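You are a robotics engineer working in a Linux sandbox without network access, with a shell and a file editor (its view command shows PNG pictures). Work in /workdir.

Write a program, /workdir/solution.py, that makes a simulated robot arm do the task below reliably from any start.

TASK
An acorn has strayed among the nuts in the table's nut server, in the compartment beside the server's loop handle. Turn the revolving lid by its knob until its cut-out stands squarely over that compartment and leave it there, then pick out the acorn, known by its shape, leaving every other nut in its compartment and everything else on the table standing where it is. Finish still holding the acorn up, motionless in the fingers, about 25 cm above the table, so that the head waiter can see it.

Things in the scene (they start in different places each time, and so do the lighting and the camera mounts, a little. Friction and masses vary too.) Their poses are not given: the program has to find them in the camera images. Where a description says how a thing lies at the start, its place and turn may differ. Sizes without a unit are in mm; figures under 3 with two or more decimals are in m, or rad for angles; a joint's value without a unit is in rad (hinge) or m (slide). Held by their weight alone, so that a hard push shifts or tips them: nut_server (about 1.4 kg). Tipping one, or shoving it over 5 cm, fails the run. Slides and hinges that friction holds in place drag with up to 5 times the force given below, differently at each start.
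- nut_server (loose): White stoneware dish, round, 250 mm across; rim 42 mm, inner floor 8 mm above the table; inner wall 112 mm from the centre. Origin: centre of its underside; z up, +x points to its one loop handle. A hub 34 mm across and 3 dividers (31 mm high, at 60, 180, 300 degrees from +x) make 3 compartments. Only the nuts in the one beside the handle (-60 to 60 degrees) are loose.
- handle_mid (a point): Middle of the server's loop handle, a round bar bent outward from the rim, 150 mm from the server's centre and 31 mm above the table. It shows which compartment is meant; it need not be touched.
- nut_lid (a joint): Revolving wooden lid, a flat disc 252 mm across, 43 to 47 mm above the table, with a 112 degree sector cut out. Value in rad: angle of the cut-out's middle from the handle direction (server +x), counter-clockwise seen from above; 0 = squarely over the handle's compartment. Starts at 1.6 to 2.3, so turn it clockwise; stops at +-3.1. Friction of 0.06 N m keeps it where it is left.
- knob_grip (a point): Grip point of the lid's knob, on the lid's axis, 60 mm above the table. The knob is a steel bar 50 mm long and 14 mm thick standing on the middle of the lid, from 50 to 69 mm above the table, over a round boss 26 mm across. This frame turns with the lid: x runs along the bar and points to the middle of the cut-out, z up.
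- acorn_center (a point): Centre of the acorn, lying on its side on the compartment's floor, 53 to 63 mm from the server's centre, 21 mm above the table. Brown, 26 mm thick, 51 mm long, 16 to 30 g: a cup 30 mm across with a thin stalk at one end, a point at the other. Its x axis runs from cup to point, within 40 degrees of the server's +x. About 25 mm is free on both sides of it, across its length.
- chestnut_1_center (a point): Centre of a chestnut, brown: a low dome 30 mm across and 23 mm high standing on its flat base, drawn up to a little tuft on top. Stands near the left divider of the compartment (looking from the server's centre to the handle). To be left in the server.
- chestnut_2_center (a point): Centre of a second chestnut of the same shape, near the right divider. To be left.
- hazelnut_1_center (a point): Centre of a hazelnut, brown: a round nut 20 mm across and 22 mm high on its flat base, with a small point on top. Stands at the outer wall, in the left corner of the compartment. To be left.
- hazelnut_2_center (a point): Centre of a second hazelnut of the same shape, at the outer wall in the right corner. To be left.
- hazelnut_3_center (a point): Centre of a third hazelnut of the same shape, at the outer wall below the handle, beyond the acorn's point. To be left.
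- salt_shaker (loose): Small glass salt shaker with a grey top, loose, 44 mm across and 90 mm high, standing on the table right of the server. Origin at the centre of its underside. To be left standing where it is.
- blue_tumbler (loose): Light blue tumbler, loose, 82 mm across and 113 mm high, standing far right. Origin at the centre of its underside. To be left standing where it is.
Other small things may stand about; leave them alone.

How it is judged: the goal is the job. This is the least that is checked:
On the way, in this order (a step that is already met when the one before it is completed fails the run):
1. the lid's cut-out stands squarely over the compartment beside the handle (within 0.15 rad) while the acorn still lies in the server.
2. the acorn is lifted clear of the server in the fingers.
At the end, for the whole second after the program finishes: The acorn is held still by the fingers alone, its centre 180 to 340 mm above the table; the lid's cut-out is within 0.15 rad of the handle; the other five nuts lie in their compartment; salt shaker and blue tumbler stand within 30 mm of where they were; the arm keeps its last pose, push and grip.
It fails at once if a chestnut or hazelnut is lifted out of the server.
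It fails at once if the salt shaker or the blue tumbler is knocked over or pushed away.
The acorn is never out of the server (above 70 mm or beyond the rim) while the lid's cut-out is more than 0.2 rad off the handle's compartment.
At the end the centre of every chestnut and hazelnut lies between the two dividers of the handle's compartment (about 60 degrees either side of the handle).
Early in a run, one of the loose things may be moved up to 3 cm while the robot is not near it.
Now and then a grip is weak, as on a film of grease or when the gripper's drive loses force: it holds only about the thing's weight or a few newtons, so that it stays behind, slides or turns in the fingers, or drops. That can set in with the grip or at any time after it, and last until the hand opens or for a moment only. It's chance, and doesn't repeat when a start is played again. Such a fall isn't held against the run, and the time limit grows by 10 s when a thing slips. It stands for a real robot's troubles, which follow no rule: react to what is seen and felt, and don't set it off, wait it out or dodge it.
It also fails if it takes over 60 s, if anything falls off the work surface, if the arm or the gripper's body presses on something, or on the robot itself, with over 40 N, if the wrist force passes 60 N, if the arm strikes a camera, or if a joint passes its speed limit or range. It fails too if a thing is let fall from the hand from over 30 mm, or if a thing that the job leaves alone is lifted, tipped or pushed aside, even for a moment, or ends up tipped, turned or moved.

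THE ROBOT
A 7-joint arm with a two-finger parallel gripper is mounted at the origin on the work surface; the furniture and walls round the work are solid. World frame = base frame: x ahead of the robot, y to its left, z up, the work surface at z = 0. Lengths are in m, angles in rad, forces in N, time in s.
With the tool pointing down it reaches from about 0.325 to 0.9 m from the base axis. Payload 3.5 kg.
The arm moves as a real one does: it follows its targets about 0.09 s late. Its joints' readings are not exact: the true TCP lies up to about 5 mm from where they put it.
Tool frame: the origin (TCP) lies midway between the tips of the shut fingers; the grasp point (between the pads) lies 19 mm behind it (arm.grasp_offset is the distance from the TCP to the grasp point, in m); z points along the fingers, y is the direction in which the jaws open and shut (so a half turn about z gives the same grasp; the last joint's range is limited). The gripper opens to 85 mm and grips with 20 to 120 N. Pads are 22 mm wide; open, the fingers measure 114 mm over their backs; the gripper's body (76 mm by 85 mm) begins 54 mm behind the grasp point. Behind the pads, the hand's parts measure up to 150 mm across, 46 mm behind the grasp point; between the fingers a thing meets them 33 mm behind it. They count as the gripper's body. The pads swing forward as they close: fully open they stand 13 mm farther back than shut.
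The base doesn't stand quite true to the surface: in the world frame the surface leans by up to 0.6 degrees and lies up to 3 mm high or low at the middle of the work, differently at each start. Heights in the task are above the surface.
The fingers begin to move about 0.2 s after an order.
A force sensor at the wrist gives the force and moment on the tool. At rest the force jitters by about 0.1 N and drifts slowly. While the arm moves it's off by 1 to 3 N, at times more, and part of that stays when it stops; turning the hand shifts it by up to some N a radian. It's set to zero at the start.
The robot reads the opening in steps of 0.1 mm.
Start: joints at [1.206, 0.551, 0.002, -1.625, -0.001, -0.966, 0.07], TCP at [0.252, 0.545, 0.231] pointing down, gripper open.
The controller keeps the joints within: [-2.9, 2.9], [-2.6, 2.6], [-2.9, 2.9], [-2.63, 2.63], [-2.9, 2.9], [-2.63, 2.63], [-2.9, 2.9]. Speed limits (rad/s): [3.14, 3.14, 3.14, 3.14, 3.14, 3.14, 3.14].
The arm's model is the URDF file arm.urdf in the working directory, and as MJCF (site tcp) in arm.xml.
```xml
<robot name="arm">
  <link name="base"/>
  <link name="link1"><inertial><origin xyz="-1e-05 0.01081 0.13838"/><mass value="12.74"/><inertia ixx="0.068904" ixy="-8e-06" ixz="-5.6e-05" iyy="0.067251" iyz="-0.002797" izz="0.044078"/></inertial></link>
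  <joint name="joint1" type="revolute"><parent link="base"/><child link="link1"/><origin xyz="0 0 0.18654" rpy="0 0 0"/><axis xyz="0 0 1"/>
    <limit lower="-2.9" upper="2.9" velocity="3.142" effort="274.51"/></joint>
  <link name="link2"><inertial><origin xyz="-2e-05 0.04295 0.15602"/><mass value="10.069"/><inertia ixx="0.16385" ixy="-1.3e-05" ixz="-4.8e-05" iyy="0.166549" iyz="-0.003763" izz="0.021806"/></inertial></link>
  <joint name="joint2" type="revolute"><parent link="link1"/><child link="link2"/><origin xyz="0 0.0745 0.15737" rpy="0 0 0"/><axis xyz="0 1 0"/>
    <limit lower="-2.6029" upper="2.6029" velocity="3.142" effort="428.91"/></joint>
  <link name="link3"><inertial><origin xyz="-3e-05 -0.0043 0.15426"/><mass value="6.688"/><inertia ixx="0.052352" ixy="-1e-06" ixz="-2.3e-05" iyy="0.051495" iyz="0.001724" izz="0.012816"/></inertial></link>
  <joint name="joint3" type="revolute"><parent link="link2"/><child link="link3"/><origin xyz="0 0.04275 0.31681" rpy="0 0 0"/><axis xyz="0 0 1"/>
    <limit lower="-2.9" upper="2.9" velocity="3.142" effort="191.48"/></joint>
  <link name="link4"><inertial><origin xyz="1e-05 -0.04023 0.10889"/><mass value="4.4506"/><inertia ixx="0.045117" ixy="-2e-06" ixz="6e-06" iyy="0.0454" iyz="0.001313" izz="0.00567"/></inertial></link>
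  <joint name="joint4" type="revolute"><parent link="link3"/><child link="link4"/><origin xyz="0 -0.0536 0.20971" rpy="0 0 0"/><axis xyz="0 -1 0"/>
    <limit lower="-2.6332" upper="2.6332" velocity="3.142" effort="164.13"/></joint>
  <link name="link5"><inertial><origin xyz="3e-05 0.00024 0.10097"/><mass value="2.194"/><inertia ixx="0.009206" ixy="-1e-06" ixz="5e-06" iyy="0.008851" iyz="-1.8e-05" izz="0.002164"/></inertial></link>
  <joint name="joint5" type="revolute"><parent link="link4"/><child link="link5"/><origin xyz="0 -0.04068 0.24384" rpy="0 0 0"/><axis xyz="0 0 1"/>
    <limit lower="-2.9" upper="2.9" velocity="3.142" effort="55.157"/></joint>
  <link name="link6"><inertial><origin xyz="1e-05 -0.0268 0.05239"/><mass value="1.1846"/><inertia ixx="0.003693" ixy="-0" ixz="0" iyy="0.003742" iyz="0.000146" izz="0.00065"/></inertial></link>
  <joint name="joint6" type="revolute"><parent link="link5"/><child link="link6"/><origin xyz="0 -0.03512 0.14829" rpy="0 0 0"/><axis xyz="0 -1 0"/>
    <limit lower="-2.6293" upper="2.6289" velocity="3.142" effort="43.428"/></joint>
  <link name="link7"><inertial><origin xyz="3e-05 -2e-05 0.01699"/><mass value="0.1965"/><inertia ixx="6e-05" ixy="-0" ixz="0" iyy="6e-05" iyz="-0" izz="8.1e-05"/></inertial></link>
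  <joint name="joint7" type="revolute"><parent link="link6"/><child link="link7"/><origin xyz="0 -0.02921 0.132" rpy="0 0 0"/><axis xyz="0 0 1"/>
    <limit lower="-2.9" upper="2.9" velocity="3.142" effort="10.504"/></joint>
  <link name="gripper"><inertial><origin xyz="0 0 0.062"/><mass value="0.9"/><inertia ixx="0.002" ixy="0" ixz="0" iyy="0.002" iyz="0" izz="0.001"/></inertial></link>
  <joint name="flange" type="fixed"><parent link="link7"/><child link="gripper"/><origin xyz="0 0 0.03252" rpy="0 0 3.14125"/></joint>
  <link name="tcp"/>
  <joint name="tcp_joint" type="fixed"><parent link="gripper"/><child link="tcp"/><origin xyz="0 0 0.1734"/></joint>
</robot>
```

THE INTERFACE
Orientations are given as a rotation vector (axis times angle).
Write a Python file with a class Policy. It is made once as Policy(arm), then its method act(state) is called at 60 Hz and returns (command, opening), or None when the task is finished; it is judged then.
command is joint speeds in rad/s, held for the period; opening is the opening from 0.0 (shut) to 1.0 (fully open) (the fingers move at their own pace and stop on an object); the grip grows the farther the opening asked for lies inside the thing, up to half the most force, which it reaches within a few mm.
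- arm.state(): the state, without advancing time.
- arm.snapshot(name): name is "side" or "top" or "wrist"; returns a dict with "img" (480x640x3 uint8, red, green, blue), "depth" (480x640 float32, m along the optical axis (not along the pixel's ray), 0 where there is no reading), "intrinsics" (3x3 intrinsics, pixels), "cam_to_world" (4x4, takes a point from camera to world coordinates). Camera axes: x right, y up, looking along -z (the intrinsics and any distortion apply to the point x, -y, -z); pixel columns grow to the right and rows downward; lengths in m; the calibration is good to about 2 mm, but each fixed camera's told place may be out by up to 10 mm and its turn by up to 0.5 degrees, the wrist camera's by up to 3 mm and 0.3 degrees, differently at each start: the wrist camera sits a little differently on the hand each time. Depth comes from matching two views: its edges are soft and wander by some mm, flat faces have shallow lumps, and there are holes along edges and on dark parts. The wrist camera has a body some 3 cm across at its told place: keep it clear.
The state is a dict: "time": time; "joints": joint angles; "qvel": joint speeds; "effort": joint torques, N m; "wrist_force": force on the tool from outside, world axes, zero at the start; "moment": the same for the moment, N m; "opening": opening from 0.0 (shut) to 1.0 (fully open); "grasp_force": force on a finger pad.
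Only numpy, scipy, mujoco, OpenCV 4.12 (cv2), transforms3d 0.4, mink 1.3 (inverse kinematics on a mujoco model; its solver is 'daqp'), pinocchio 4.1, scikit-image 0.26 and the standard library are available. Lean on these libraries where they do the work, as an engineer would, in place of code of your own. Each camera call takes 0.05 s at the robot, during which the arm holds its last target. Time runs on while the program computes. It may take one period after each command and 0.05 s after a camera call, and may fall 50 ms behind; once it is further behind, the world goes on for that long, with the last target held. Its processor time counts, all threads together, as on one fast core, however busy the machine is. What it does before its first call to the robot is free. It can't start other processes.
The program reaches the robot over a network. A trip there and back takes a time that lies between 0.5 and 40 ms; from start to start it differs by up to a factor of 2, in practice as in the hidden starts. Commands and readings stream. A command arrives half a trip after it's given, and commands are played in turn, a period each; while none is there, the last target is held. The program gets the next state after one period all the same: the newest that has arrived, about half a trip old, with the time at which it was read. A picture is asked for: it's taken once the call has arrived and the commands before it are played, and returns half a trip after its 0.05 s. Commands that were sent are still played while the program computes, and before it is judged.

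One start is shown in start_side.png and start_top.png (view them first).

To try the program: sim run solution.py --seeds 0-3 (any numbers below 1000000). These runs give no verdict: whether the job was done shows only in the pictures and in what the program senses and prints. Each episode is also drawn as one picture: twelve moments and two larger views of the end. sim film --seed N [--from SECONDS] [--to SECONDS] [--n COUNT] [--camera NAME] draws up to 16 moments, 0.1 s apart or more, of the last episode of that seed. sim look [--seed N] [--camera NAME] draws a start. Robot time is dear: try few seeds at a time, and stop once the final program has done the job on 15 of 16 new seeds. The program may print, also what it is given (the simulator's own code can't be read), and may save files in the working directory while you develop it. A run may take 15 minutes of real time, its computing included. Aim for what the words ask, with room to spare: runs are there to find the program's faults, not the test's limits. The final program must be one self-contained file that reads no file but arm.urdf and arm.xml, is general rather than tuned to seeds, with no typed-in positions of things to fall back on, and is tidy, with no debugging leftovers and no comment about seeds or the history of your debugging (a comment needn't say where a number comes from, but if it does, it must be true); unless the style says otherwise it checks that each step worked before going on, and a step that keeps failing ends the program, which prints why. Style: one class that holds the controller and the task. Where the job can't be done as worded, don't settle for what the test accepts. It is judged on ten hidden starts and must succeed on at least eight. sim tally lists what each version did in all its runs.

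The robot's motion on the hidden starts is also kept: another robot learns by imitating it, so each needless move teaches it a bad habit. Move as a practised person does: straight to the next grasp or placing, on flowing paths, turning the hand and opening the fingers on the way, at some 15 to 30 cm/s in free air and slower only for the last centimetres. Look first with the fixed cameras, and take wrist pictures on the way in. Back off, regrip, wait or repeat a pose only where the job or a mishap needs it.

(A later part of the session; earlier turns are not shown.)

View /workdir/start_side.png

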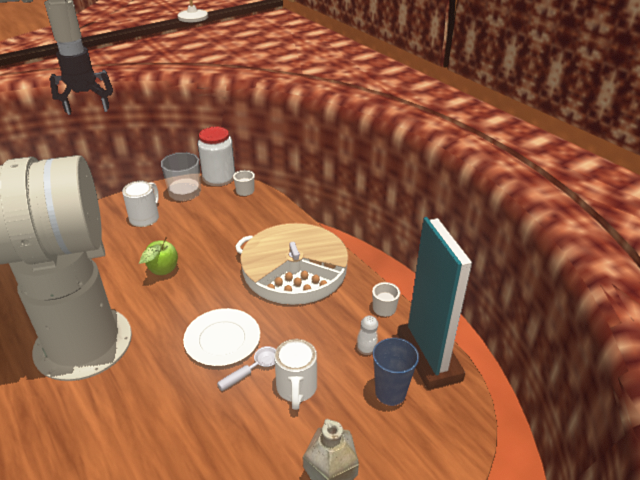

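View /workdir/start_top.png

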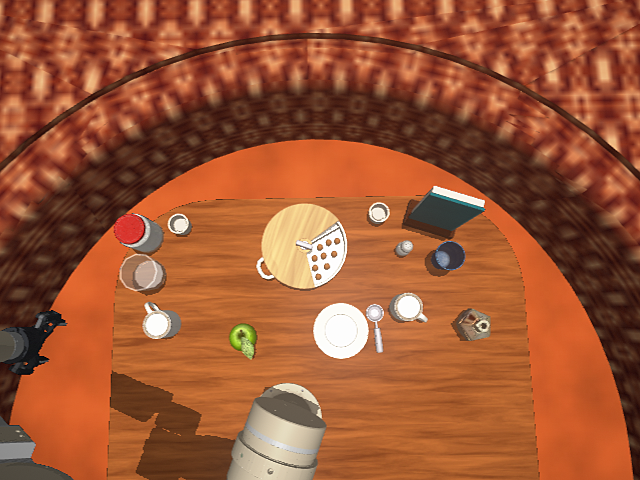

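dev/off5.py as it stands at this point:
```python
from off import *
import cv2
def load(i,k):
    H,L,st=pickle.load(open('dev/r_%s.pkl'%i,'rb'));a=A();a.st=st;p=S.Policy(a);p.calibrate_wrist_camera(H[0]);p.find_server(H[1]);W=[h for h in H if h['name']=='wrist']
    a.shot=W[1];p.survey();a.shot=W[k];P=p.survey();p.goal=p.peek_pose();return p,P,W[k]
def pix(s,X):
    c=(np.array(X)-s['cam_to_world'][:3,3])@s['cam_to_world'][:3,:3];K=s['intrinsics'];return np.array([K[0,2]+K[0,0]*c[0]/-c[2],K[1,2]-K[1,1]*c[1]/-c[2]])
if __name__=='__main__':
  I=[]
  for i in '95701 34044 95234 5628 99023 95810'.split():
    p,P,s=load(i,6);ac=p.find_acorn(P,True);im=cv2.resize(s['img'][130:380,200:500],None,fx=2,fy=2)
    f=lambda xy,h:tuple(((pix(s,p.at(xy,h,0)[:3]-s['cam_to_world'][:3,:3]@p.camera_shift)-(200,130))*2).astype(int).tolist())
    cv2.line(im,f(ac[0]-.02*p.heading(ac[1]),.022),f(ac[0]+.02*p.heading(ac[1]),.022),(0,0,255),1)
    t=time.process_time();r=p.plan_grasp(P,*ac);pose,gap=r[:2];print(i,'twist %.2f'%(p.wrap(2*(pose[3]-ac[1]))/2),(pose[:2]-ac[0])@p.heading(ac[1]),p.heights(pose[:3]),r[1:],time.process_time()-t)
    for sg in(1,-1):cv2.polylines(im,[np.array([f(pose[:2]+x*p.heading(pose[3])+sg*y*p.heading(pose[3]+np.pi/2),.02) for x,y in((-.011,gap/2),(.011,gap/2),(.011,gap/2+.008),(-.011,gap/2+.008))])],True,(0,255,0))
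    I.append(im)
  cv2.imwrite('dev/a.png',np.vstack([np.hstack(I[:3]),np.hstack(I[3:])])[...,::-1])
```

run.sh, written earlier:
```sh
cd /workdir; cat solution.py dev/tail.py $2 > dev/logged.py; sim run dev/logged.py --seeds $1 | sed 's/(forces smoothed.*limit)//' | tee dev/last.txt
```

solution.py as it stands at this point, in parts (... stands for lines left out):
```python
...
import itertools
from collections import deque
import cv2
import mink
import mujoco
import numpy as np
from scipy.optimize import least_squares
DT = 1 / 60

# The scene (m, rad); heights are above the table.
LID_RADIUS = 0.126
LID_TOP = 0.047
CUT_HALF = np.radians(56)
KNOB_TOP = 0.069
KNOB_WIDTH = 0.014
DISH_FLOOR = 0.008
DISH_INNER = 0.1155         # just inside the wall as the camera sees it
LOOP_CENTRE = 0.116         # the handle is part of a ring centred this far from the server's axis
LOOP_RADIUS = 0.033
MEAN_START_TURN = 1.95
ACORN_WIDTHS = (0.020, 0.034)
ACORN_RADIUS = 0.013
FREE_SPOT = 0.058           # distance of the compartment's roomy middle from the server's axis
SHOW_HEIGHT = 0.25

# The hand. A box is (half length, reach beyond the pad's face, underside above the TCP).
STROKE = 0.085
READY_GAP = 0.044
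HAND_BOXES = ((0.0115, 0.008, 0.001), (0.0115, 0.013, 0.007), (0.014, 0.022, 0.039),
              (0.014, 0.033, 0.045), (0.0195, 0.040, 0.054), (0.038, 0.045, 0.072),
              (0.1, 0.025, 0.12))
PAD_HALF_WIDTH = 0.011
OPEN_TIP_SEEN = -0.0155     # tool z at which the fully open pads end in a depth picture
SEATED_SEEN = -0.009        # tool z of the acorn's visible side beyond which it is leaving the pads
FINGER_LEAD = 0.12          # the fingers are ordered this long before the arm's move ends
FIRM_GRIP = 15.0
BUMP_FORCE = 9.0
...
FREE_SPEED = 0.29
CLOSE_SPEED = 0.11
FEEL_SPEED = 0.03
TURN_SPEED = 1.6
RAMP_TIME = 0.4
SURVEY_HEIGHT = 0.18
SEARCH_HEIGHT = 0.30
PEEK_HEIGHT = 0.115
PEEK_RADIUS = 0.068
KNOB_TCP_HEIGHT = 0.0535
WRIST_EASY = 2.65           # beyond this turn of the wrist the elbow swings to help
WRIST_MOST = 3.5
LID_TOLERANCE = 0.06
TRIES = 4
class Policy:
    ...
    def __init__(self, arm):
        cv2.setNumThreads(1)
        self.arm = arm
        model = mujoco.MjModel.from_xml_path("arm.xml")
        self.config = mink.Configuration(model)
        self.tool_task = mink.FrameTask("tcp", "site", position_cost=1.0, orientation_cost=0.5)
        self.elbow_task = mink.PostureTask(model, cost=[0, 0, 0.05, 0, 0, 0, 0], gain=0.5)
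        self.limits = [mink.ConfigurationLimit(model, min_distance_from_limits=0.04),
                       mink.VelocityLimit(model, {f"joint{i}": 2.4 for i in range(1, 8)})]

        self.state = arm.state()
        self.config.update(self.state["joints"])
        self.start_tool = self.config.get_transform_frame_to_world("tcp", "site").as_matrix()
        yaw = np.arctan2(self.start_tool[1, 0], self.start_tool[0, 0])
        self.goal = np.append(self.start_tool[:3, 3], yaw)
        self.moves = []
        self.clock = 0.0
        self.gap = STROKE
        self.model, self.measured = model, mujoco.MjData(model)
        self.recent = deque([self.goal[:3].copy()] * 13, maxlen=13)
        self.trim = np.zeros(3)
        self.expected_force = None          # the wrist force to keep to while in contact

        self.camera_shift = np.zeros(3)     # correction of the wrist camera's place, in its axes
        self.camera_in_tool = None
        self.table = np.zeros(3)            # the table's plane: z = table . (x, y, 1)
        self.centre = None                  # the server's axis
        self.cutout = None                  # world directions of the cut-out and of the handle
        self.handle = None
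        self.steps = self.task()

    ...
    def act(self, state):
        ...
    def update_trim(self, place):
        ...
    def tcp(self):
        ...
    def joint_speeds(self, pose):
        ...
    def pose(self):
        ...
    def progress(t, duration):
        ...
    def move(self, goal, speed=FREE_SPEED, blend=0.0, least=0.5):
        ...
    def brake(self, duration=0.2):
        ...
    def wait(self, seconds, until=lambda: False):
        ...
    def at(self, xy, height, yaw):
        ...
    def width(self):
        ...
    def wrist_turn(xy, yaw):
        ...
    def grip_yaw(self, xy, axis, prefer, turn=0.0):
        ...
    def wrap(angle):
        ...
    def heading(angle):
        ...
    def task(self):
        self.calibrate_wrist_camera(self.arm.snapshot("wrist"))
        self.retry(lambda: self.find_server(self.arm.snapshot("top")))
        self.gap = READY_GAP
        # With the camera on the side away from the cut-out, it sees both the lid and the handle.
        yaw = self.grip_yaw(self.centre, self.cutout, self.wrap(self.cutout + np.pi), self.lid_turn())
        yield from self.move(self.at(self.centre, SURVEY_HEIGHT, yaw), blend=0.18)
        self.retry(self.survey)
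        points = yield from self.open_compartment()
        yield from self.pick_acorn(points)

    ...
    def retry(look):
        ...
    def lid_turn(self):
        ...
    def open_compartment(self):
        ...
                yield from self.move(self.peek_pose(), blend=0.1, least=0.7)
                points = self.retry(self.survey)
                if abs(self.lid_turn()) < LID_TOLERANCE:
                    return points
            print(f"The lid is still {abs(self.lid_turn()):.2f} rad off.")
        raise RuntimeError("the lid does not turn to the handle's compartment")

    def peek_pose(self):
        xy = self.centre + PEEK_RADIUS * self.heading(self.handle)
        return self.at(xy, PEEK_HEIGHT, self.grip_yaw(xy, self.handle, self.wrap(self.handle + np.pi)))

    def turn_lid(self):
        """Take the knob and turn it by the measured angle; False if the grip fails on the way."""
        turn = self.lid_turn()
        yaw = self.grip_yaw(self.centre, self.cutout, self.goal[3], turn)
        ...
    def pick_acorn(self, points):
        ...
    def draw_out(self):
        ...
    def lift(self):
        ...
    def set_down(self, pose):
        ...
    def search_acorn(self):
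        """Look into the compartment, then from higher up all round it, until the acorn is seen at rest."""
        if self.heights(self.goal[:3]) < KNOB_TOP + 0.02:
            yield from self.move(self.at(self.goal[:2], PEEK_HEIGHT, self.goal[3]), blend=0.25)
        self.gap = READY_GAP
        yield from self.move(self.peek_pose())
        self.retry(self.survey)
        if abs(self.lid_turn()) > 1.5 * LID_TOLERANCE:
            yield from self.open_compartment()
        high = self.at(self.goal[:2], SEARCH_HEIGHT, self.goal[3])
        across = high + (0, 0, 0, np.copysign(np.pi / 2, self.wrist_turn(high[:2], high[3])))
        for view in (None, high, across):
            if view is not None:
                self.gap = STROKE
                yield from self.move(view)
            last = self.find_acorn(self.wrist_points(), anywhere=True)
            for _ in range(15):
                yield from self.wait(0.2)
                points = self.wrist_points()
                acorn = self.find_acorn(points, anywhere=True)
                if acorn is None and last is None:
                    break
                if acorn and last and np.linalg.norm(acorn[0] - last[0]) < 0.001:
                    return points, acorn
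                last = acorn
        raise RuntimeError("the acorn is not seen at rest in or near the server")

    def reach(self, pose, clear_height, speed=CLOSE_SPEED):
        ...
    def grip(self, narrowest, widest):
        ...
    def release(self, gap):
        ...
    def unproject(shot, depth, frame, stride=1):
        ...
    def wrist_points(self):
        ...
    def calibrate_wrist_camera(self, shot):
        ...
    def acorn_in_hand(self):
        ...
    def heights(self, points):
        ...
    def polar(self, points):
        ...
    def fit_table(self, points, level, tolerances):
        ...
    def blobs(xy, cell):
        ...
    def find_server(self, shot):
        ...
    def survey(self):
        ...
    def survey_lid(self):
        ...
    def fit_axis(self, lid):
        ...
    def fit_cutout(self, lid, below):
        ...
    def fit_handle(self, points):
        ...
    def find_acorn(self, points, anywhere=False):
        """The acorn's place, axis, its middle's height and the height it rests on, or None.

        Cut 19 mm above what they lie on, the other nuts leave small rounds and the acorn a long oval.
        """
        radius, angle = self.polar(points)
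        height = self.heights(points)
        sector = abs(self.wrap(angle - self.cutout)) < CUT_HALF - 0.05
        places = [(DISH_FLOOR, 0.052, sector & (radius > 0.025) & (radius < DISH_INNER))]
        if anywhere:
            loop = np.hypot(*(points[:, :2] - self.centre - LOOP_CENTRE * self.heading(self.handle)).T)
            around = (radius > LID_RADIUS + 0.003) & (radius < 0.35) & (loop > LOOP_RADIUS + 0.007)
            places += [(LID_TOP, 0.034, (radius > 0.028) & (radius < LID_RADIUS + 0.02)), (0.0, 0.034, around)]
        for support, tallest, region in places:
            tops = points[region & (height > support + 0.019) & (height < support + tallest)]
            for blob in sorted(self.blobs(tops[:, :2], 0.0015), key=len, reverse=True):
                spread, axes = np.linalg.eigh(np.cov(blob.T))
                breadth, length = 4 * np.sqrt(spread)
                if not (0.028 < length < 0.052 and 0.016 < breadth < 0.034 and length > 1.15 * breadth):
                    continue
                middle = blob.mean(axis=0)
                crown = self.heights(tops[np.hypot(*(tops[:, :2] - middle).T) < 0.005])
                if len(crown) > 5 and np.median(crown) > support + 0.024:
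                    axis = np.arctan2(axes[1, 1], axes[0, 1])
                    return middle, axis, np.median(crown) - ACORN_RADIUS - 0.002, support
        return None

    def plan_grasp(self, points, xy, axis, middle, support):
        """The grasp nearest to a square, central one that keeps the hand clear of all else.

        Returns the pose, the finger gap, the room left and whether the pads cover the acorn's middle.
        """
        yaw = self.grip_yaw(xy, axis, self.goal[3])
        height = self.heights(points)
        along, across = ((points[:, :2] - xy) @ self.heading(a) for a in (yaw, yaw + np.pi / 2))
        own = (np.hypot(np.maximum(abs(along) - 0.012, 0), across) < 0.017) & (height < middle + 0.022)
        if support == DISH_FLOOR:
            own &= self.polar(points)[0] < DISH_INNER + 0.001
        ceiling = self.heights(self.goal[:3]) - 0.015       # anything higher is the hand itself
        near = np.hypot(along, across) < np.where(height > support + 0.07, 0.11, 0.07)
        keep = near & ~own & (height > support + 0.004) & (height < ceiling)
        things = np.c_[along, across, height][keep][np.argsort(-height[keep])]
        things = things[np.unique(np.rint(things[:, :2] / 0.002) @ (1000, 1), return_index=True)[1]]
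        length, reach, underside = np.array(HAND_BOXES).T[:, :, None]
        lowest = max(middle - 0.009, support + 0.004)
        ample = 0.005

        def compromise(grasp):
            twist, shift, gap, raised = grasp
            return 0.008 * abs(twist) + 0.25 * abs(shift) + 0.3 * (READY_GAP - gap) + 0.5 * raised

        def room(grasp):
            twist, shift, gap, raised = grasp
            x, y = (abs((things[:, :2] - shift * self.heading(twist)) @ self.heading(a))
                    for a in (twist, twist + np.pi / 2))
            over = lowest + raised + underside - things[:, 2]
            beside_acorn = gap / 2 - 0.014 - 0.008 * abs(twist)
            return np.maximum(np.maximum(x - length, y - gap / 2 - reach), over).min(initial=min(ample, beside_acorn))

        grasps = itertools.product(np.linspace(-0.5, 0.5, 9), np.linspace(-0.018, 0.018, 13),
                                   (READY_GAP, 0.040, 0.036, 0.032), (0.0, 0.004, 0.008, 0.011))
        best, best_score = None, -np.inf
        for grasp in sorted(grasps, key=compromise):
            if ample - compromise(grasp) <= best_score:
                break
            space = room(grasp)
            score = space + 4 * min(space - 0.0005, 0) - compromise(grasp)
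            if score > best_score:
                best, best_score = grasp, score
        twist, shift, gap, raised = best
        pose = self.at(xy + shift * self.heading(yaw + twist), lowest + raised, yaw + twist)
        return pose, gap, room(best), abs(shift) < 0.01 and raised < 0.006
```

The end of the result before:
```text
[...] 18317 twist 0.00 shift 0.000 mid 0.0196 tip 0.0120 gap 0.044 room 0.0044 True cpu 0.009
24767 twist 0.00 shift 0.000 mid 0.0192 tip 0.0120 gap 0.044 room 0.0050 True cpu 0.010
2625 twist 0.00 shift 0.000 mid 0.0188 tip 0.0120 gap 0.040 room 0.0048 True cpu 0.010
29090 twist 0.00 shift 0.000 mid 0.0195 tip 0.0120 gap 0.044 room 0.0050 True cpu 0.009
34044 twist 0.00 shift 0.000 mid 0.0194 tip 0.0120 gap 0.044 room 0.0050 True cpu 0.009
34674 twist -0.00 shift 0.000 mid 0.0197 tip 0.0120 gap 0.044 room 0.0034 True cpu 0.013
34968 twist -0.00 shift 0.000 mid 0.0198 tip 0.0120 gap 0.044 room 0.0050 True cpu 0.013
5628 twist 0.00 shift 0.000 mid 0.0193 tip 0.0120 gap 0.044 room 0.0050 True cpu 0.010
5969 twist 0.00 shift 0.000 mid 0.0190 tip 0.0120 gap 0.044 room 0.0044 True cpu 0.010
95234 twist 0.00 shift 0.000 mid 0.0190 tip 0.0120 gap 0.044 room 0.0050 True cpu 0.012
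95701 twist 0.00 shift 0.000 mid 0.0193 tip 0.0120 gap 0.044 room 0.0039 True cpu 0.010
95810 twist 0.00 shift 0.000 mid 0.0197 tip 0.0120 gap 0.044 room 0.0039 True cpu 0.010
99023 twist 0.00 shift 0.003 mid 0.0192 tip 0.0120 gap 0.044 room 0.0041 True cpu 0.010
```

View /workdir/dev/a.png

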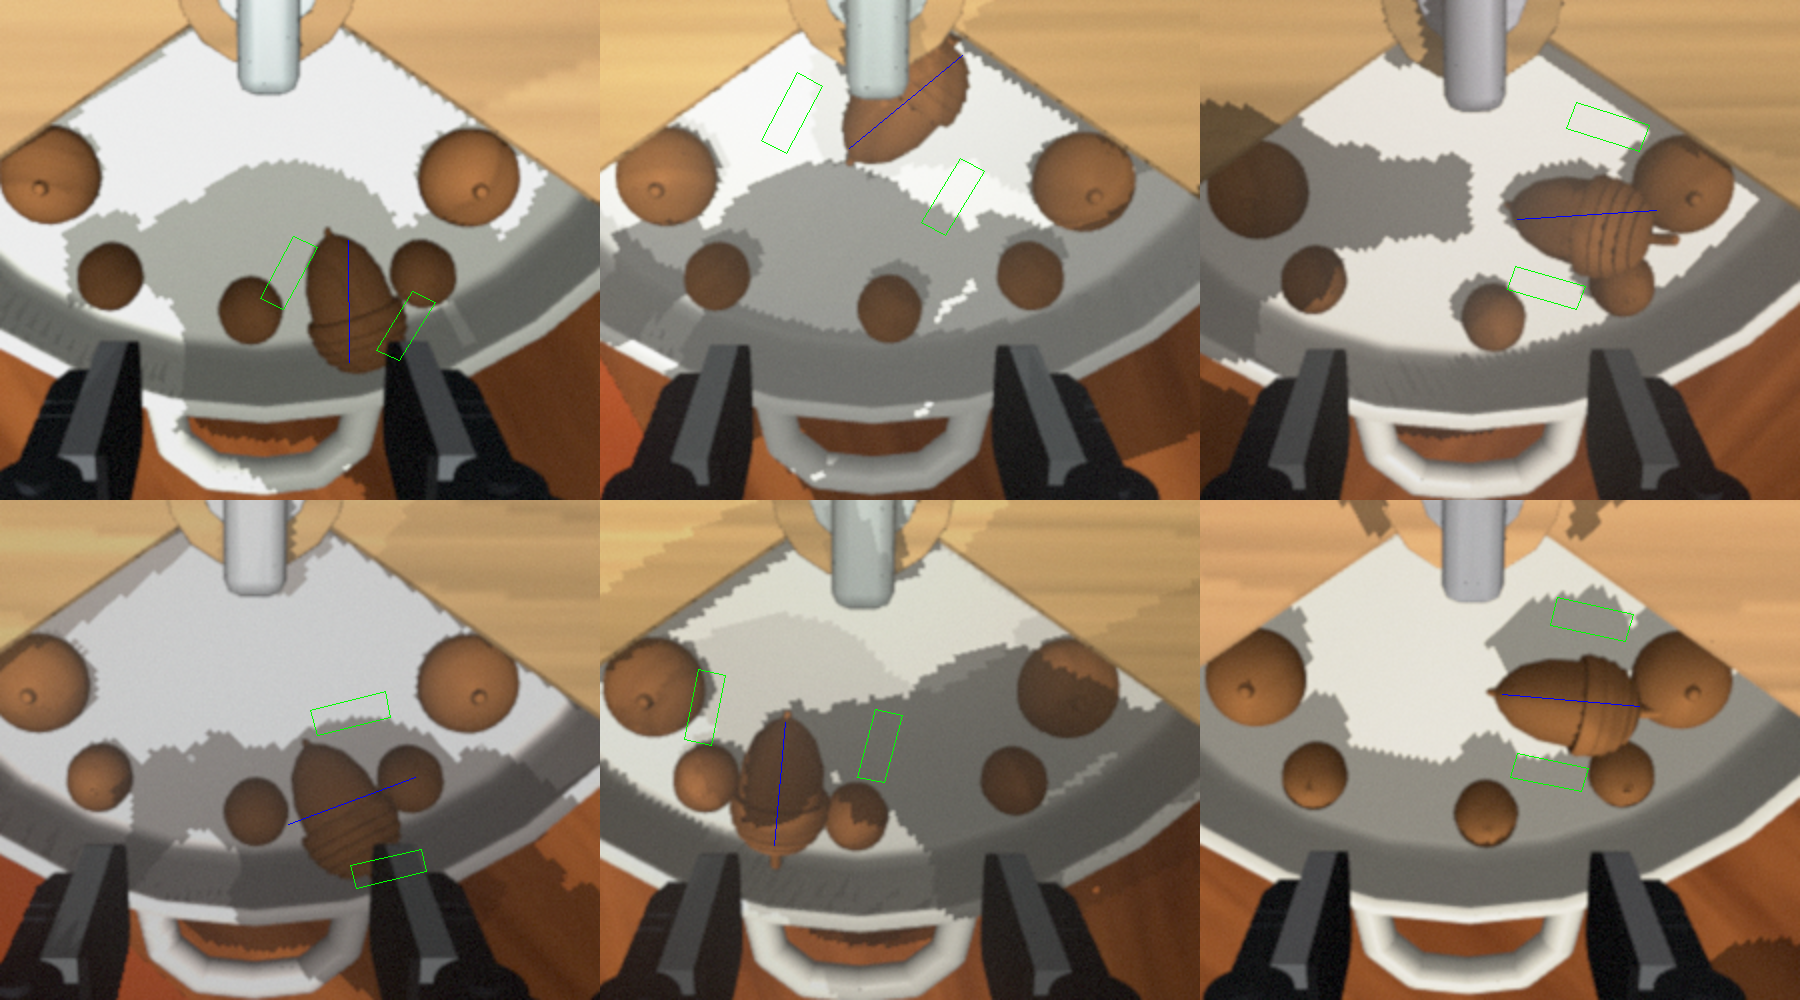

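```bash
cd /workdir; cat > dev/off7.py <<'E'
from off5 import *
I=[]
for i in '95701 5628 99023'.split():
    p,P,s=load(i,6);h=p.heights(P);d=P[:,:2]-p.centre;u=d@p.heading(p.handle+np.pi/2);v=d@p.heading(p.handle);im=np.zeros((500,700,3),'u1')
    C=cv2.applyColorMap(np.clip(h/.05*255,0,255).astype('u1')[:,None],cv2.COLORMAP_TURBO)[:,0]
    for j in np.argsort(h):
        if h[j]<.08 and v[j]>.04:cv2.circle(im,(int(350+u[j]*5000),int((v[j]-.04)*5000)),3,C[j].tolist(),-1)
    r,_=p.polar(P)
    for b in p.blobs(P[(h>.027)&(h<.06)&(r<.1155)&(v>.07),:2],.0015):
        for q in b-p.centre:cv2.circle(im,(int(350+q@p.heading(p.handle+np.pi/2)*5000),int((q@p.heading(p.handle)-.04)*5000)),1,(255,255,255),-1)
    I.append(im)
cv2.imwrite('dev/a.png',np.hstack(I))
E
python3 dev/off7.py
```

View /workdir/dev/a.png

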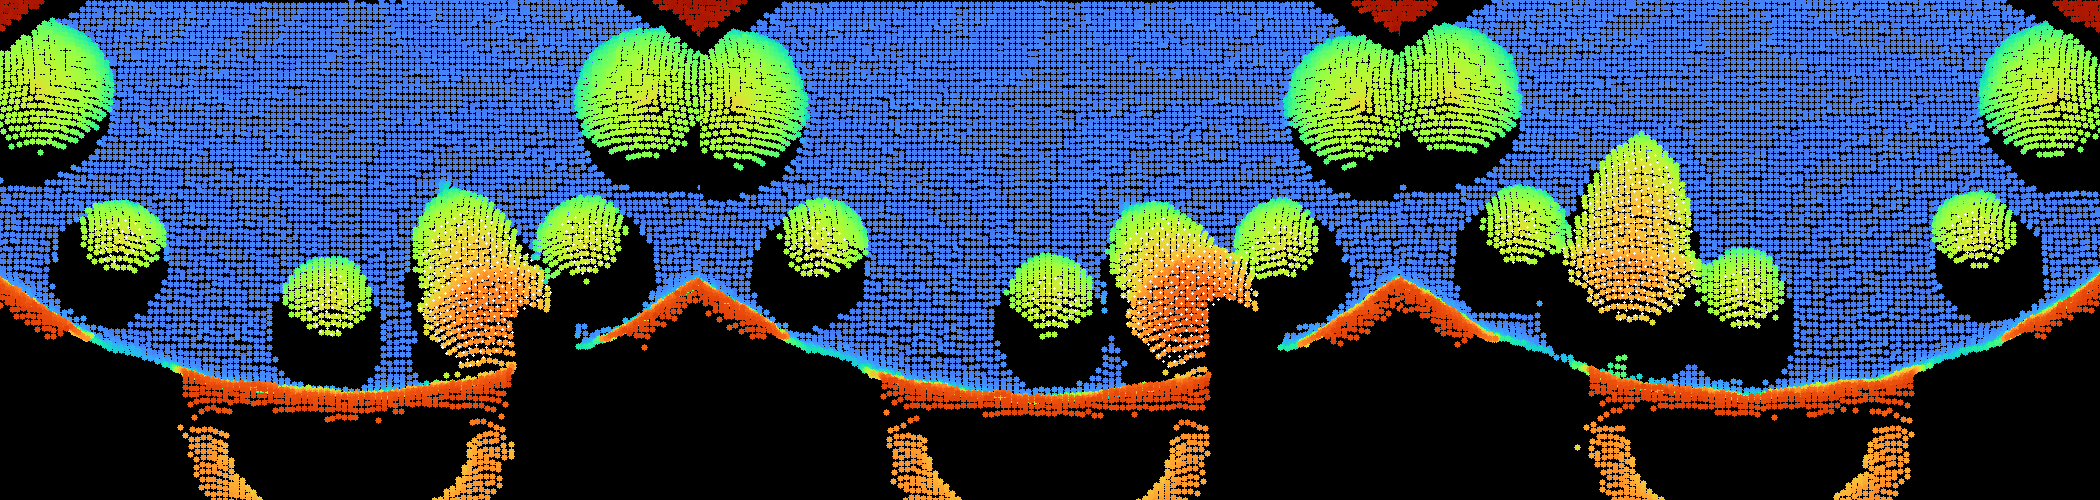

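```bash
cd /workdir; cat dev/ed.py - > dev/e5.py <<'E'
rep('''    def peek_pose(self):
        xy = self.centre + PEEK_RADIUS * self.heading(self.handle)
        return self.at(xy, PEEK_HEIGHT,''','''    def peek_pose(self, farther=0.0):
        xy = self.centre + (PEEK_RADIUS + farther) * self.heading(self.handle)
        return self.at(xy, PEEK_HEIGHT + farther,''')
rep('''        self.gap = READY_GAP
        yield from self.move(self.peek_pose())
        self.retry(self.survey)
        if abs(self.lid_turn()) > 1.5 * LID_TOLERANCE:
''','''        self.gap = STROKE
        yield from self.move(self.peek_pose(farther=0.024))
        self.retry(self.survey)
        if abs(self.lid_turn()) > 1.5 * LID_TOLERANCE:
            self.gap = READY_GAP
''')
rep('''                self.gap = STROKE
                yield from self.move(view)''','''                yield from self.move(view)''')
s=s.replace("anywhere","fallen")
between("                if not (0.028 < length","    def plan_grasp",'''                oval = length > 1.15 * breadth or (fallen and support == DISH_FLOOR)
                if not (0.026 < length < 0.052 and 0.016 < breadth < 0.034 and oval):
                    continue
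                xy = blob.mean(axis=0)
                distance = np.hypot(*(tops[:, :2] - xy).T)
                crown = self.heights(tops[distance < 0.005])
                if len(crown) > 5 and np.median(crown) > support + 0.024:
                    lie = xy, np.arctan2(axes[1, 1], axes[0, 1]), np.median(crown) - ACORN_RADIUS
                    return *(self.fit_acorn(tops[distance < 0.021], *lie) if fallen else lie), support
        return None

    def fit_acorn(self, surface, xy, axis, middle):
        """Refine place, axis and height with a spheroid, for an acorn that may lean on something."""
        surface = np.c_[surface[:, :2], self.heights(surface)]

        def misfit(lie):
            offset = surface - lie[:3]
            along = offset @ (*np.cos(lie[4]) * self.heading(lie[3]), np.sin(lie[4]))
            squeeze = 1 - (ACORN_RADIUS / ACORN_HALF_LENGTH) ** 2
            return np.sqrt((offset ** 2).sum(axis=1) - squeeze * along ** 2) - ACORN_RADIUS

        fits = [least_squares(misfit, [*xy, middle, start, 0], x_scale=[0.01, 0.01, 0.01, 1, 1],
                              loss="soft_l1", f_scale=0.001, max_nfev=25) for start in (axis, axis + np.pi / 2)]
        lie = min(fits, key=lambda fit: fit.cost).x
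        return lie[:2], lie[3], lie[2]

''')
rep("ACORN_RADIUS = 0.013\n","ACORN_RADIUS = 0.014        # between the nut's and the cup's\nACORN_HALF_LENGTH = 0.022   # without the stalk\n")
rep("DISH_FLOOR = 0.008\n","DISH_FLOOR = 0.008\nDISH_RIM = 0.042\n")
rep('''        yaw = self.grip_yaw(xy, axis, self.goal[3])
        height''','''        yaw = self.grip_yaw(xy, axis, self.goal[3])
        rim = self.centre + DISH_INNER * self.heading(np.arange(0, 2 * np.pi, 0.02)).T
        points = np.vstack([points, np.c_[rim, rim @ self.table[:2] + self.table[2] + DISH_RIM]])
        height''')
rep("< DISH_INNER + 0.001","< DISH_INNER - 0.0001")
open('solution.py','w').write(s)
E
python3 dev/e5.py; python3 dev/off5.py;sed -i '/s.k is None/d' dev/inj1.py;  bash dev/run.sh 12-16 dev/inj1.py
```

View /workdir/dev/a.png

```text
95701 twist 0.00 -0.018 0.023 (0.04, np.float64(-0.0016569760773686298), np.False_) 0.16347610600000007
34044 twist 0.25 -0.017440423590791634 0.012000000000000002 (0.044, np.float64(0.003523736099306743), np.False_) 0.10458336599999996
95234 twist -0.12 0.0029765930016879857 0.012502128199434286 (0.032, np.float64(0.0005448705909689502), True) 0.12629924999999975
5628 twist 0.50 0.015796486114026752 0.013138500726218348 (0.032, np.float64(-0.00496619298995179), np.False_) 0.11427561700000011
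99023 twist -0.12 -0.01785955801012792 0.023 (0.044, np.float64(0.0011838322561545447), np.False_) 0.15419194399999991
95810 twist -0.13 0.0 0.012 (0.04, np.float64(0.0008524376098072665), True) 0.0470483960000001
seed 12: stopped at 22.28 s: the force at the wrist passed 60 N (22.28 s, 0.33 s of it while the program computed)
  peaks : {'wrist_N': 64.59, 'joint_speed': 0.51}
  printed:
    t1.87 survey [0.4723 0.1529] cut 2.882 handle 1.035 err 1.847 z -0.0010
     t3.29 grip 0.0125 60.9N True
    t5.76 survey [0.4708 0.1524] cut 1.037 handle 1.030 err 0.008 z -0.0014
     acorn r 0.0562 ang -0.01 axis 0.46 sup 0.008 twist 0.00 shift 0.000 gap 0.044 room 0.0041 mid 0.020 tip 0.012 True
     t7.24 grip 0.0236 59.1N True
    DROP 0.17335050826499204
    The acorn slips.
    t9.79 survey [0.4709 0.1524] cut 1.036 handle 1.030 err 0.006 z -0.0014
     acorn r 0.1005 ang 0.27 axis 0.39 sup 0.008 twist 0.00 shift 0.018 gap 0.032 room -0.0008 mid 0.021 tip 0.023 False
    The hand met something on its way down.
    t13.57 survey [0.4711 0.1525] cut 1.035 handle 1.030 err 0.005 z -0.0014
     acorn r 0.1025 ang 0.32 axis -0.84 sup 0.008 twist 0.50 shift 0.018 gap 0.032 room -0.0020 mid 0.022 tip 0.024 False
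    The hand met something on its way down.
    t19.68 survey [0.4715 0.153 ] cut 1.036 handle 1.035 err 0.001 z -0.0014
     acorn r 0.1015 ang 0.32 axis -0.81 sup 0.008 twist 0.50 shift 0.018 gap 0.040 room -0.0026 mid 0.022 tip 0.024 False
     t22.14 grip 0.0246 17.8N True
    No room for a full grip: moving the acorn to a free spot first.
seed 13: ran (29.17 s, 0.58 s of it while the program computed)
  peaks : {'wrist_N': 11.6, 'joint_speed': 0.51}
  printed:
    t2.23 survey [0.5206 0.069 ] cut 2.832 handle 1.173 err 1.659 z -0.0000
     t3.73 grip 0.0124 61.7N True
    t6.08 survey [0.5186 0.0691] cut 1.178 handle 1.173 err 0.004 z -0.0002
     acorn r 0.0628 ang -0.01 axis 0.50 sup 0.008 twist -0.00 shift 0.000 gap 0.044 room 0.0050 mid 0.020 tip 0.012 True
     t7.56 grip 0.0236 59.5N True
    DROP 0.20337190742920264
    The acorn slips.
    t10.21 survey [0.5187 0.0698] cut 1.175 handle 1.168 err 0.006 z -0.0001
     acorn r 0.1004 ang 0.26 axis 0.19 sup 0.008 twist 0.00 shift 0.018 gap 0.036 room -0.0014 mid 0.021 tip 0.023 False
    The hand met something on its way down.
    t13.26 survey [0.5185 0.0696] cut 1.174 handle 1.168 err 0.005 z -0.0001
     acorn r 0.1010 ang 0.27 axis 0.18 sup 0.008 twist 0.12 shift 0.018 gap 0.044 room -0.0020 mid 0.021 tip 0.023 False
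    Poor grip: 15 mm wide at 54 N.
     t15.84 grip 0.0148 54.4N False
    t17.09 survey [0.5185 0.0691] cut 1.174 handle 1.168 err 0.005 z -0.0001
     acorn r 0.1027 ang 0.28 axis 0.30 sup 0.008 twist 0.00 shift 0.018 gap 0.040 room -0.0010 mid 0.021 tip 0.023 False
    Poor grip: 16 mm wide at 54 N.
     t19.68 grip 0.0160 54.0N False
    t20.93 survey [0.5185 0.069 ] cut 1.175 handle 1.168 err 0.006 z -0.0001
     acorn r 0.1025 ang 0.28 axis 0.32 sup 0.008 twist 0.00 shift 0.018 gap 0.044 room -0.0014 mid 0.021 tip 0.023 False
    Poor grip: 16 mm wide at 53 N.
     t23.53 grip 0.0155 52.7N False
    t24.78 survey [0.5185 0.0693] cut 1.175 handle 1.168 err 0.007 z -0.0001
     acorn r 0.1023 ang 0.28 axis 0.35 sup 0.008 twist 0.00 shift 0.018 gap 0.040 room -0.0012 mid 0.021 tip 0.023 False
    Poor grip: 16 mm wide at 53 N.
     t27.38 grip 0.0157 52.8N False
    Stopped: the acorn could not be picked up and held
     end 0.0338 0.4N q7 1.99 q3 -0.00 id 34044
seed 14: stopped at 14.83 s: the force at the wrist passed 60 N (14.83 s, 0.11 s of it while the program computed)
  peaks : {'wrist_N': 60.25, 'joint_speed': 0.51}
  printed:
    t2.48 survey [ 0.5166 -0.0289] cut -2.073 handle 2.156 err 2.055 z -0.0007
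     t3.89 grip 0.0124 60.9N True
    t6.49 survey [ 0.5177 -0.0297] cut 2.158 handle 2.161 err -0.002 z -0.0007
     acorn r 0.0581 ang 0.08 axis -0.06 sup 0.008 twist -0.00 shift 0.000 gap 0.044 room 0.0050 mid 0.020 tip 0.012 True
     t7.97 grip 0.0236 58.9N True
    DROP 0.14818351480691683
    The acorn slips.
    t10.41 survey [ 0.5175 -0.0293] cut 2.157 handle 2.161 err -0.004 z -0.0005
     acorn r 0.0922 ang -0.36 axis -0.61 sup 0.008 twist 0.00 shift 0.006 gap 0.036 room 0.0006 mid 0.020 tip 0.020 False
     t13.14 grip 0.0220 58.6N True
    No room for a full grip: moving the acorn to a free spot first.
seed 15: ran (25.71 s, 0.65 s of it while the program computed)
  peaks : {'wrist_N': 19.61, 'joint_speed': 0.51}
  printed:
    t2.23 survey [0.512  0.0621] cut 2.829 handle 0.813 err 2.016 z -0.0018
     t3.66 grip 0.0124 60.1N True
    t6.24 survey [0.5114 0.0612] cut 0.814 handle 0.813 err 0.000 z -0.0025
     acorn r 0.0552 ang 0.08 axis -0.03 sup 0.008 twist 0.00 shift 0.000 gap 0.044 room 0.0050 mid 0.021 tip 0.012 True
     t7.72 grip 0.0236 59.1N True
    DROP 0.12287640186198096
    The acorn slips.
    t9.96 survey [0.512  0.0613] cut 0.811 handle 0.818 err -0.007 z -0.0026
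     acorn r 0.1016 ang 0.27 axis 0.34 sup 0.008 twist 0.00 shift 0.018 gap 0.032 room -0.0018 mid 0.021 tip 0.023 False
    The hand met something on its way down.
    t12.87 survey [0.5127 0.0622] cut 0.812 handle 0.818 err -0.007 z -0.0026
     acorn r 0.1001 ang 0.28 axis 0.31 sup 0.008 twist 0.00 shift 0.018 gap 0.032 room -0.0015 mid 0.020 tip 0.023 False
    The hand met something on its way down.
    t15.94 survey [0.5117 0.0615] cut 0.807 handle 0.813 err -0.007 z -0.0026
     acorn r 0.1017 ang 0.28 axis 0.34 sup 0.008 twist 0.00 shift 0.018 gap 0.032 room -0.0020 mid 0.021 tip 0.023 False
    The hand met something on its way down.
    t18.96 survey [0.5119 0.0615] cut 0.810 handle 0.813 err -0.003 z -0.0026
     acorn r 0.1016 ang 0.28 axis 0.33 sup 0.008 twist 0.00 shift 0.018 gap 0.032 room -0.0023 mid 0.021 tip 0.023 False
    The hand met something on its way down.
    t21.98 survey [0.5121 0.0616] cut 0.811 handle 0.813 err -0.003 z -0.0026
     acorn r 0.1012 ang 0.28 axis 0.33 sup 0.008 twist -0.00 shift 0.018 gap 0.032 room -0.0024 mid 0.021 tip 0.023 False
    The hand met something on its way down.
    Stopped: the acorn could not be picked up and held
     end 0.0320 0.0N q7 2.31 q3 -0.00 id 5628
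seed 16: ran (30.24 s, 0.53 s of it while the program computed)
  peaks : {'wrist_N': 10.49, 'joint_speed': 0.51}
  printed:
    t2.33 survey [0.4721 0.0216] cut -2.931 handle 1.312 err 2.040 z 0.0016
     t3.74 grip 0.0124 61.2N True
    t6.33 survey [0.4712 0.0216] cut 1.317 handle 1.312 err 0.005 z 0.0011
     acorn r 0.0547 ang 0.10 axis -0.51 sup 0.008 twist 0.00 shift 0.003 gap 0.044 room 0.0045 mid 0.020 tip 0.012 True
     t7.81 grip 0.0234 58.8N True
    DROP 0.20052026535351214
    The acorn slips.
    t10.46 survey [0.4715 0.0228] cut 1.312 handle 1.317 err -0.005 z 0.0011
     acorn r 0.0926 ang -0.26 axis -0.06 sup 0.008 twist -0.25 shift 0.018 gap 0.044 room 0.0005 mid 0.021 tip 0.023 False
    Poor grip: 17 mm wide at 55 N.
     t13.04 grip 0.0169 54.7N False
    t14.26 survey [0.4715 0.0223] cut 1.313 handle 1.312 err 0.001 z 0.0011
     acorn r 0.0933 ang -0.26 axis -0.08 sup 0.008 twist -0.25 shift 0.018 gap 0.044 room 0.0007 mid 0.021 tip 0.023 False
    Poor grip: 17 mm wide at 54 N.
     t16.82 grip 0.0170 54.4N False
    t18.06 survey [0.4714 0.0224] cut 1.312 handle 1.317 err -0.005 z 0.0011
     acorn r 0.0936 ang -0.26 axis -0.10 sup 0.008 twist -0.12 shift 0.018 gap 0.044 room -0.0001 mid 0.021 tip 0.023 False
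    Poor grip: 17 mm wide at 56 N.
     t20.65 grip 0.0167 55.6N False
    t21.88 survey [0.4713 0.0221] cut 1.313 handle 1.312 err 0.001 z 0.0011
     acorn r 0.0941 ang -0.28 axis -0.11 sup 0.008 twist -0.25 shift 0.018 gap 0.044 room -0.0004 mid 0.020 tip 0.023 False
    Poor grip: 17 mm wide at 50 N.
     t24.47 grip 0.0174 50.5N False
    t25.70 survey [0.4714 0.0223] cut 1.314 handle 1.317 err -0.003 z 0.0012
     acorn r 0.0946 ang -0.28 axis -0.19 sup 0.008 twist -0.12 shift 0.018 gap 0.044 room -0.0007 mid 0.020 tip 0.020 False
    Poor grip: 13 mm wide at 50 N.
     t28.41 grip 0.0130 50.0N False
    Stopped: the acorn could not be picked up and held
     end 0.0336 0.0N q7 2.38 q3 -0.01 id 99023
seed 12 drawn, picture: /workdir/pics/film_40_12.png
seed 13 drawn, picture: /workdir/pics/film_40_13.png
seed 14 drawn, picture: /workdir/pics/film_40_14.png
seed 15 drawn, picture: /workdir/pics/film_40_15.png
seed 16 drawn, picture: /workdir/pics/film_40_16.png
5 run
```

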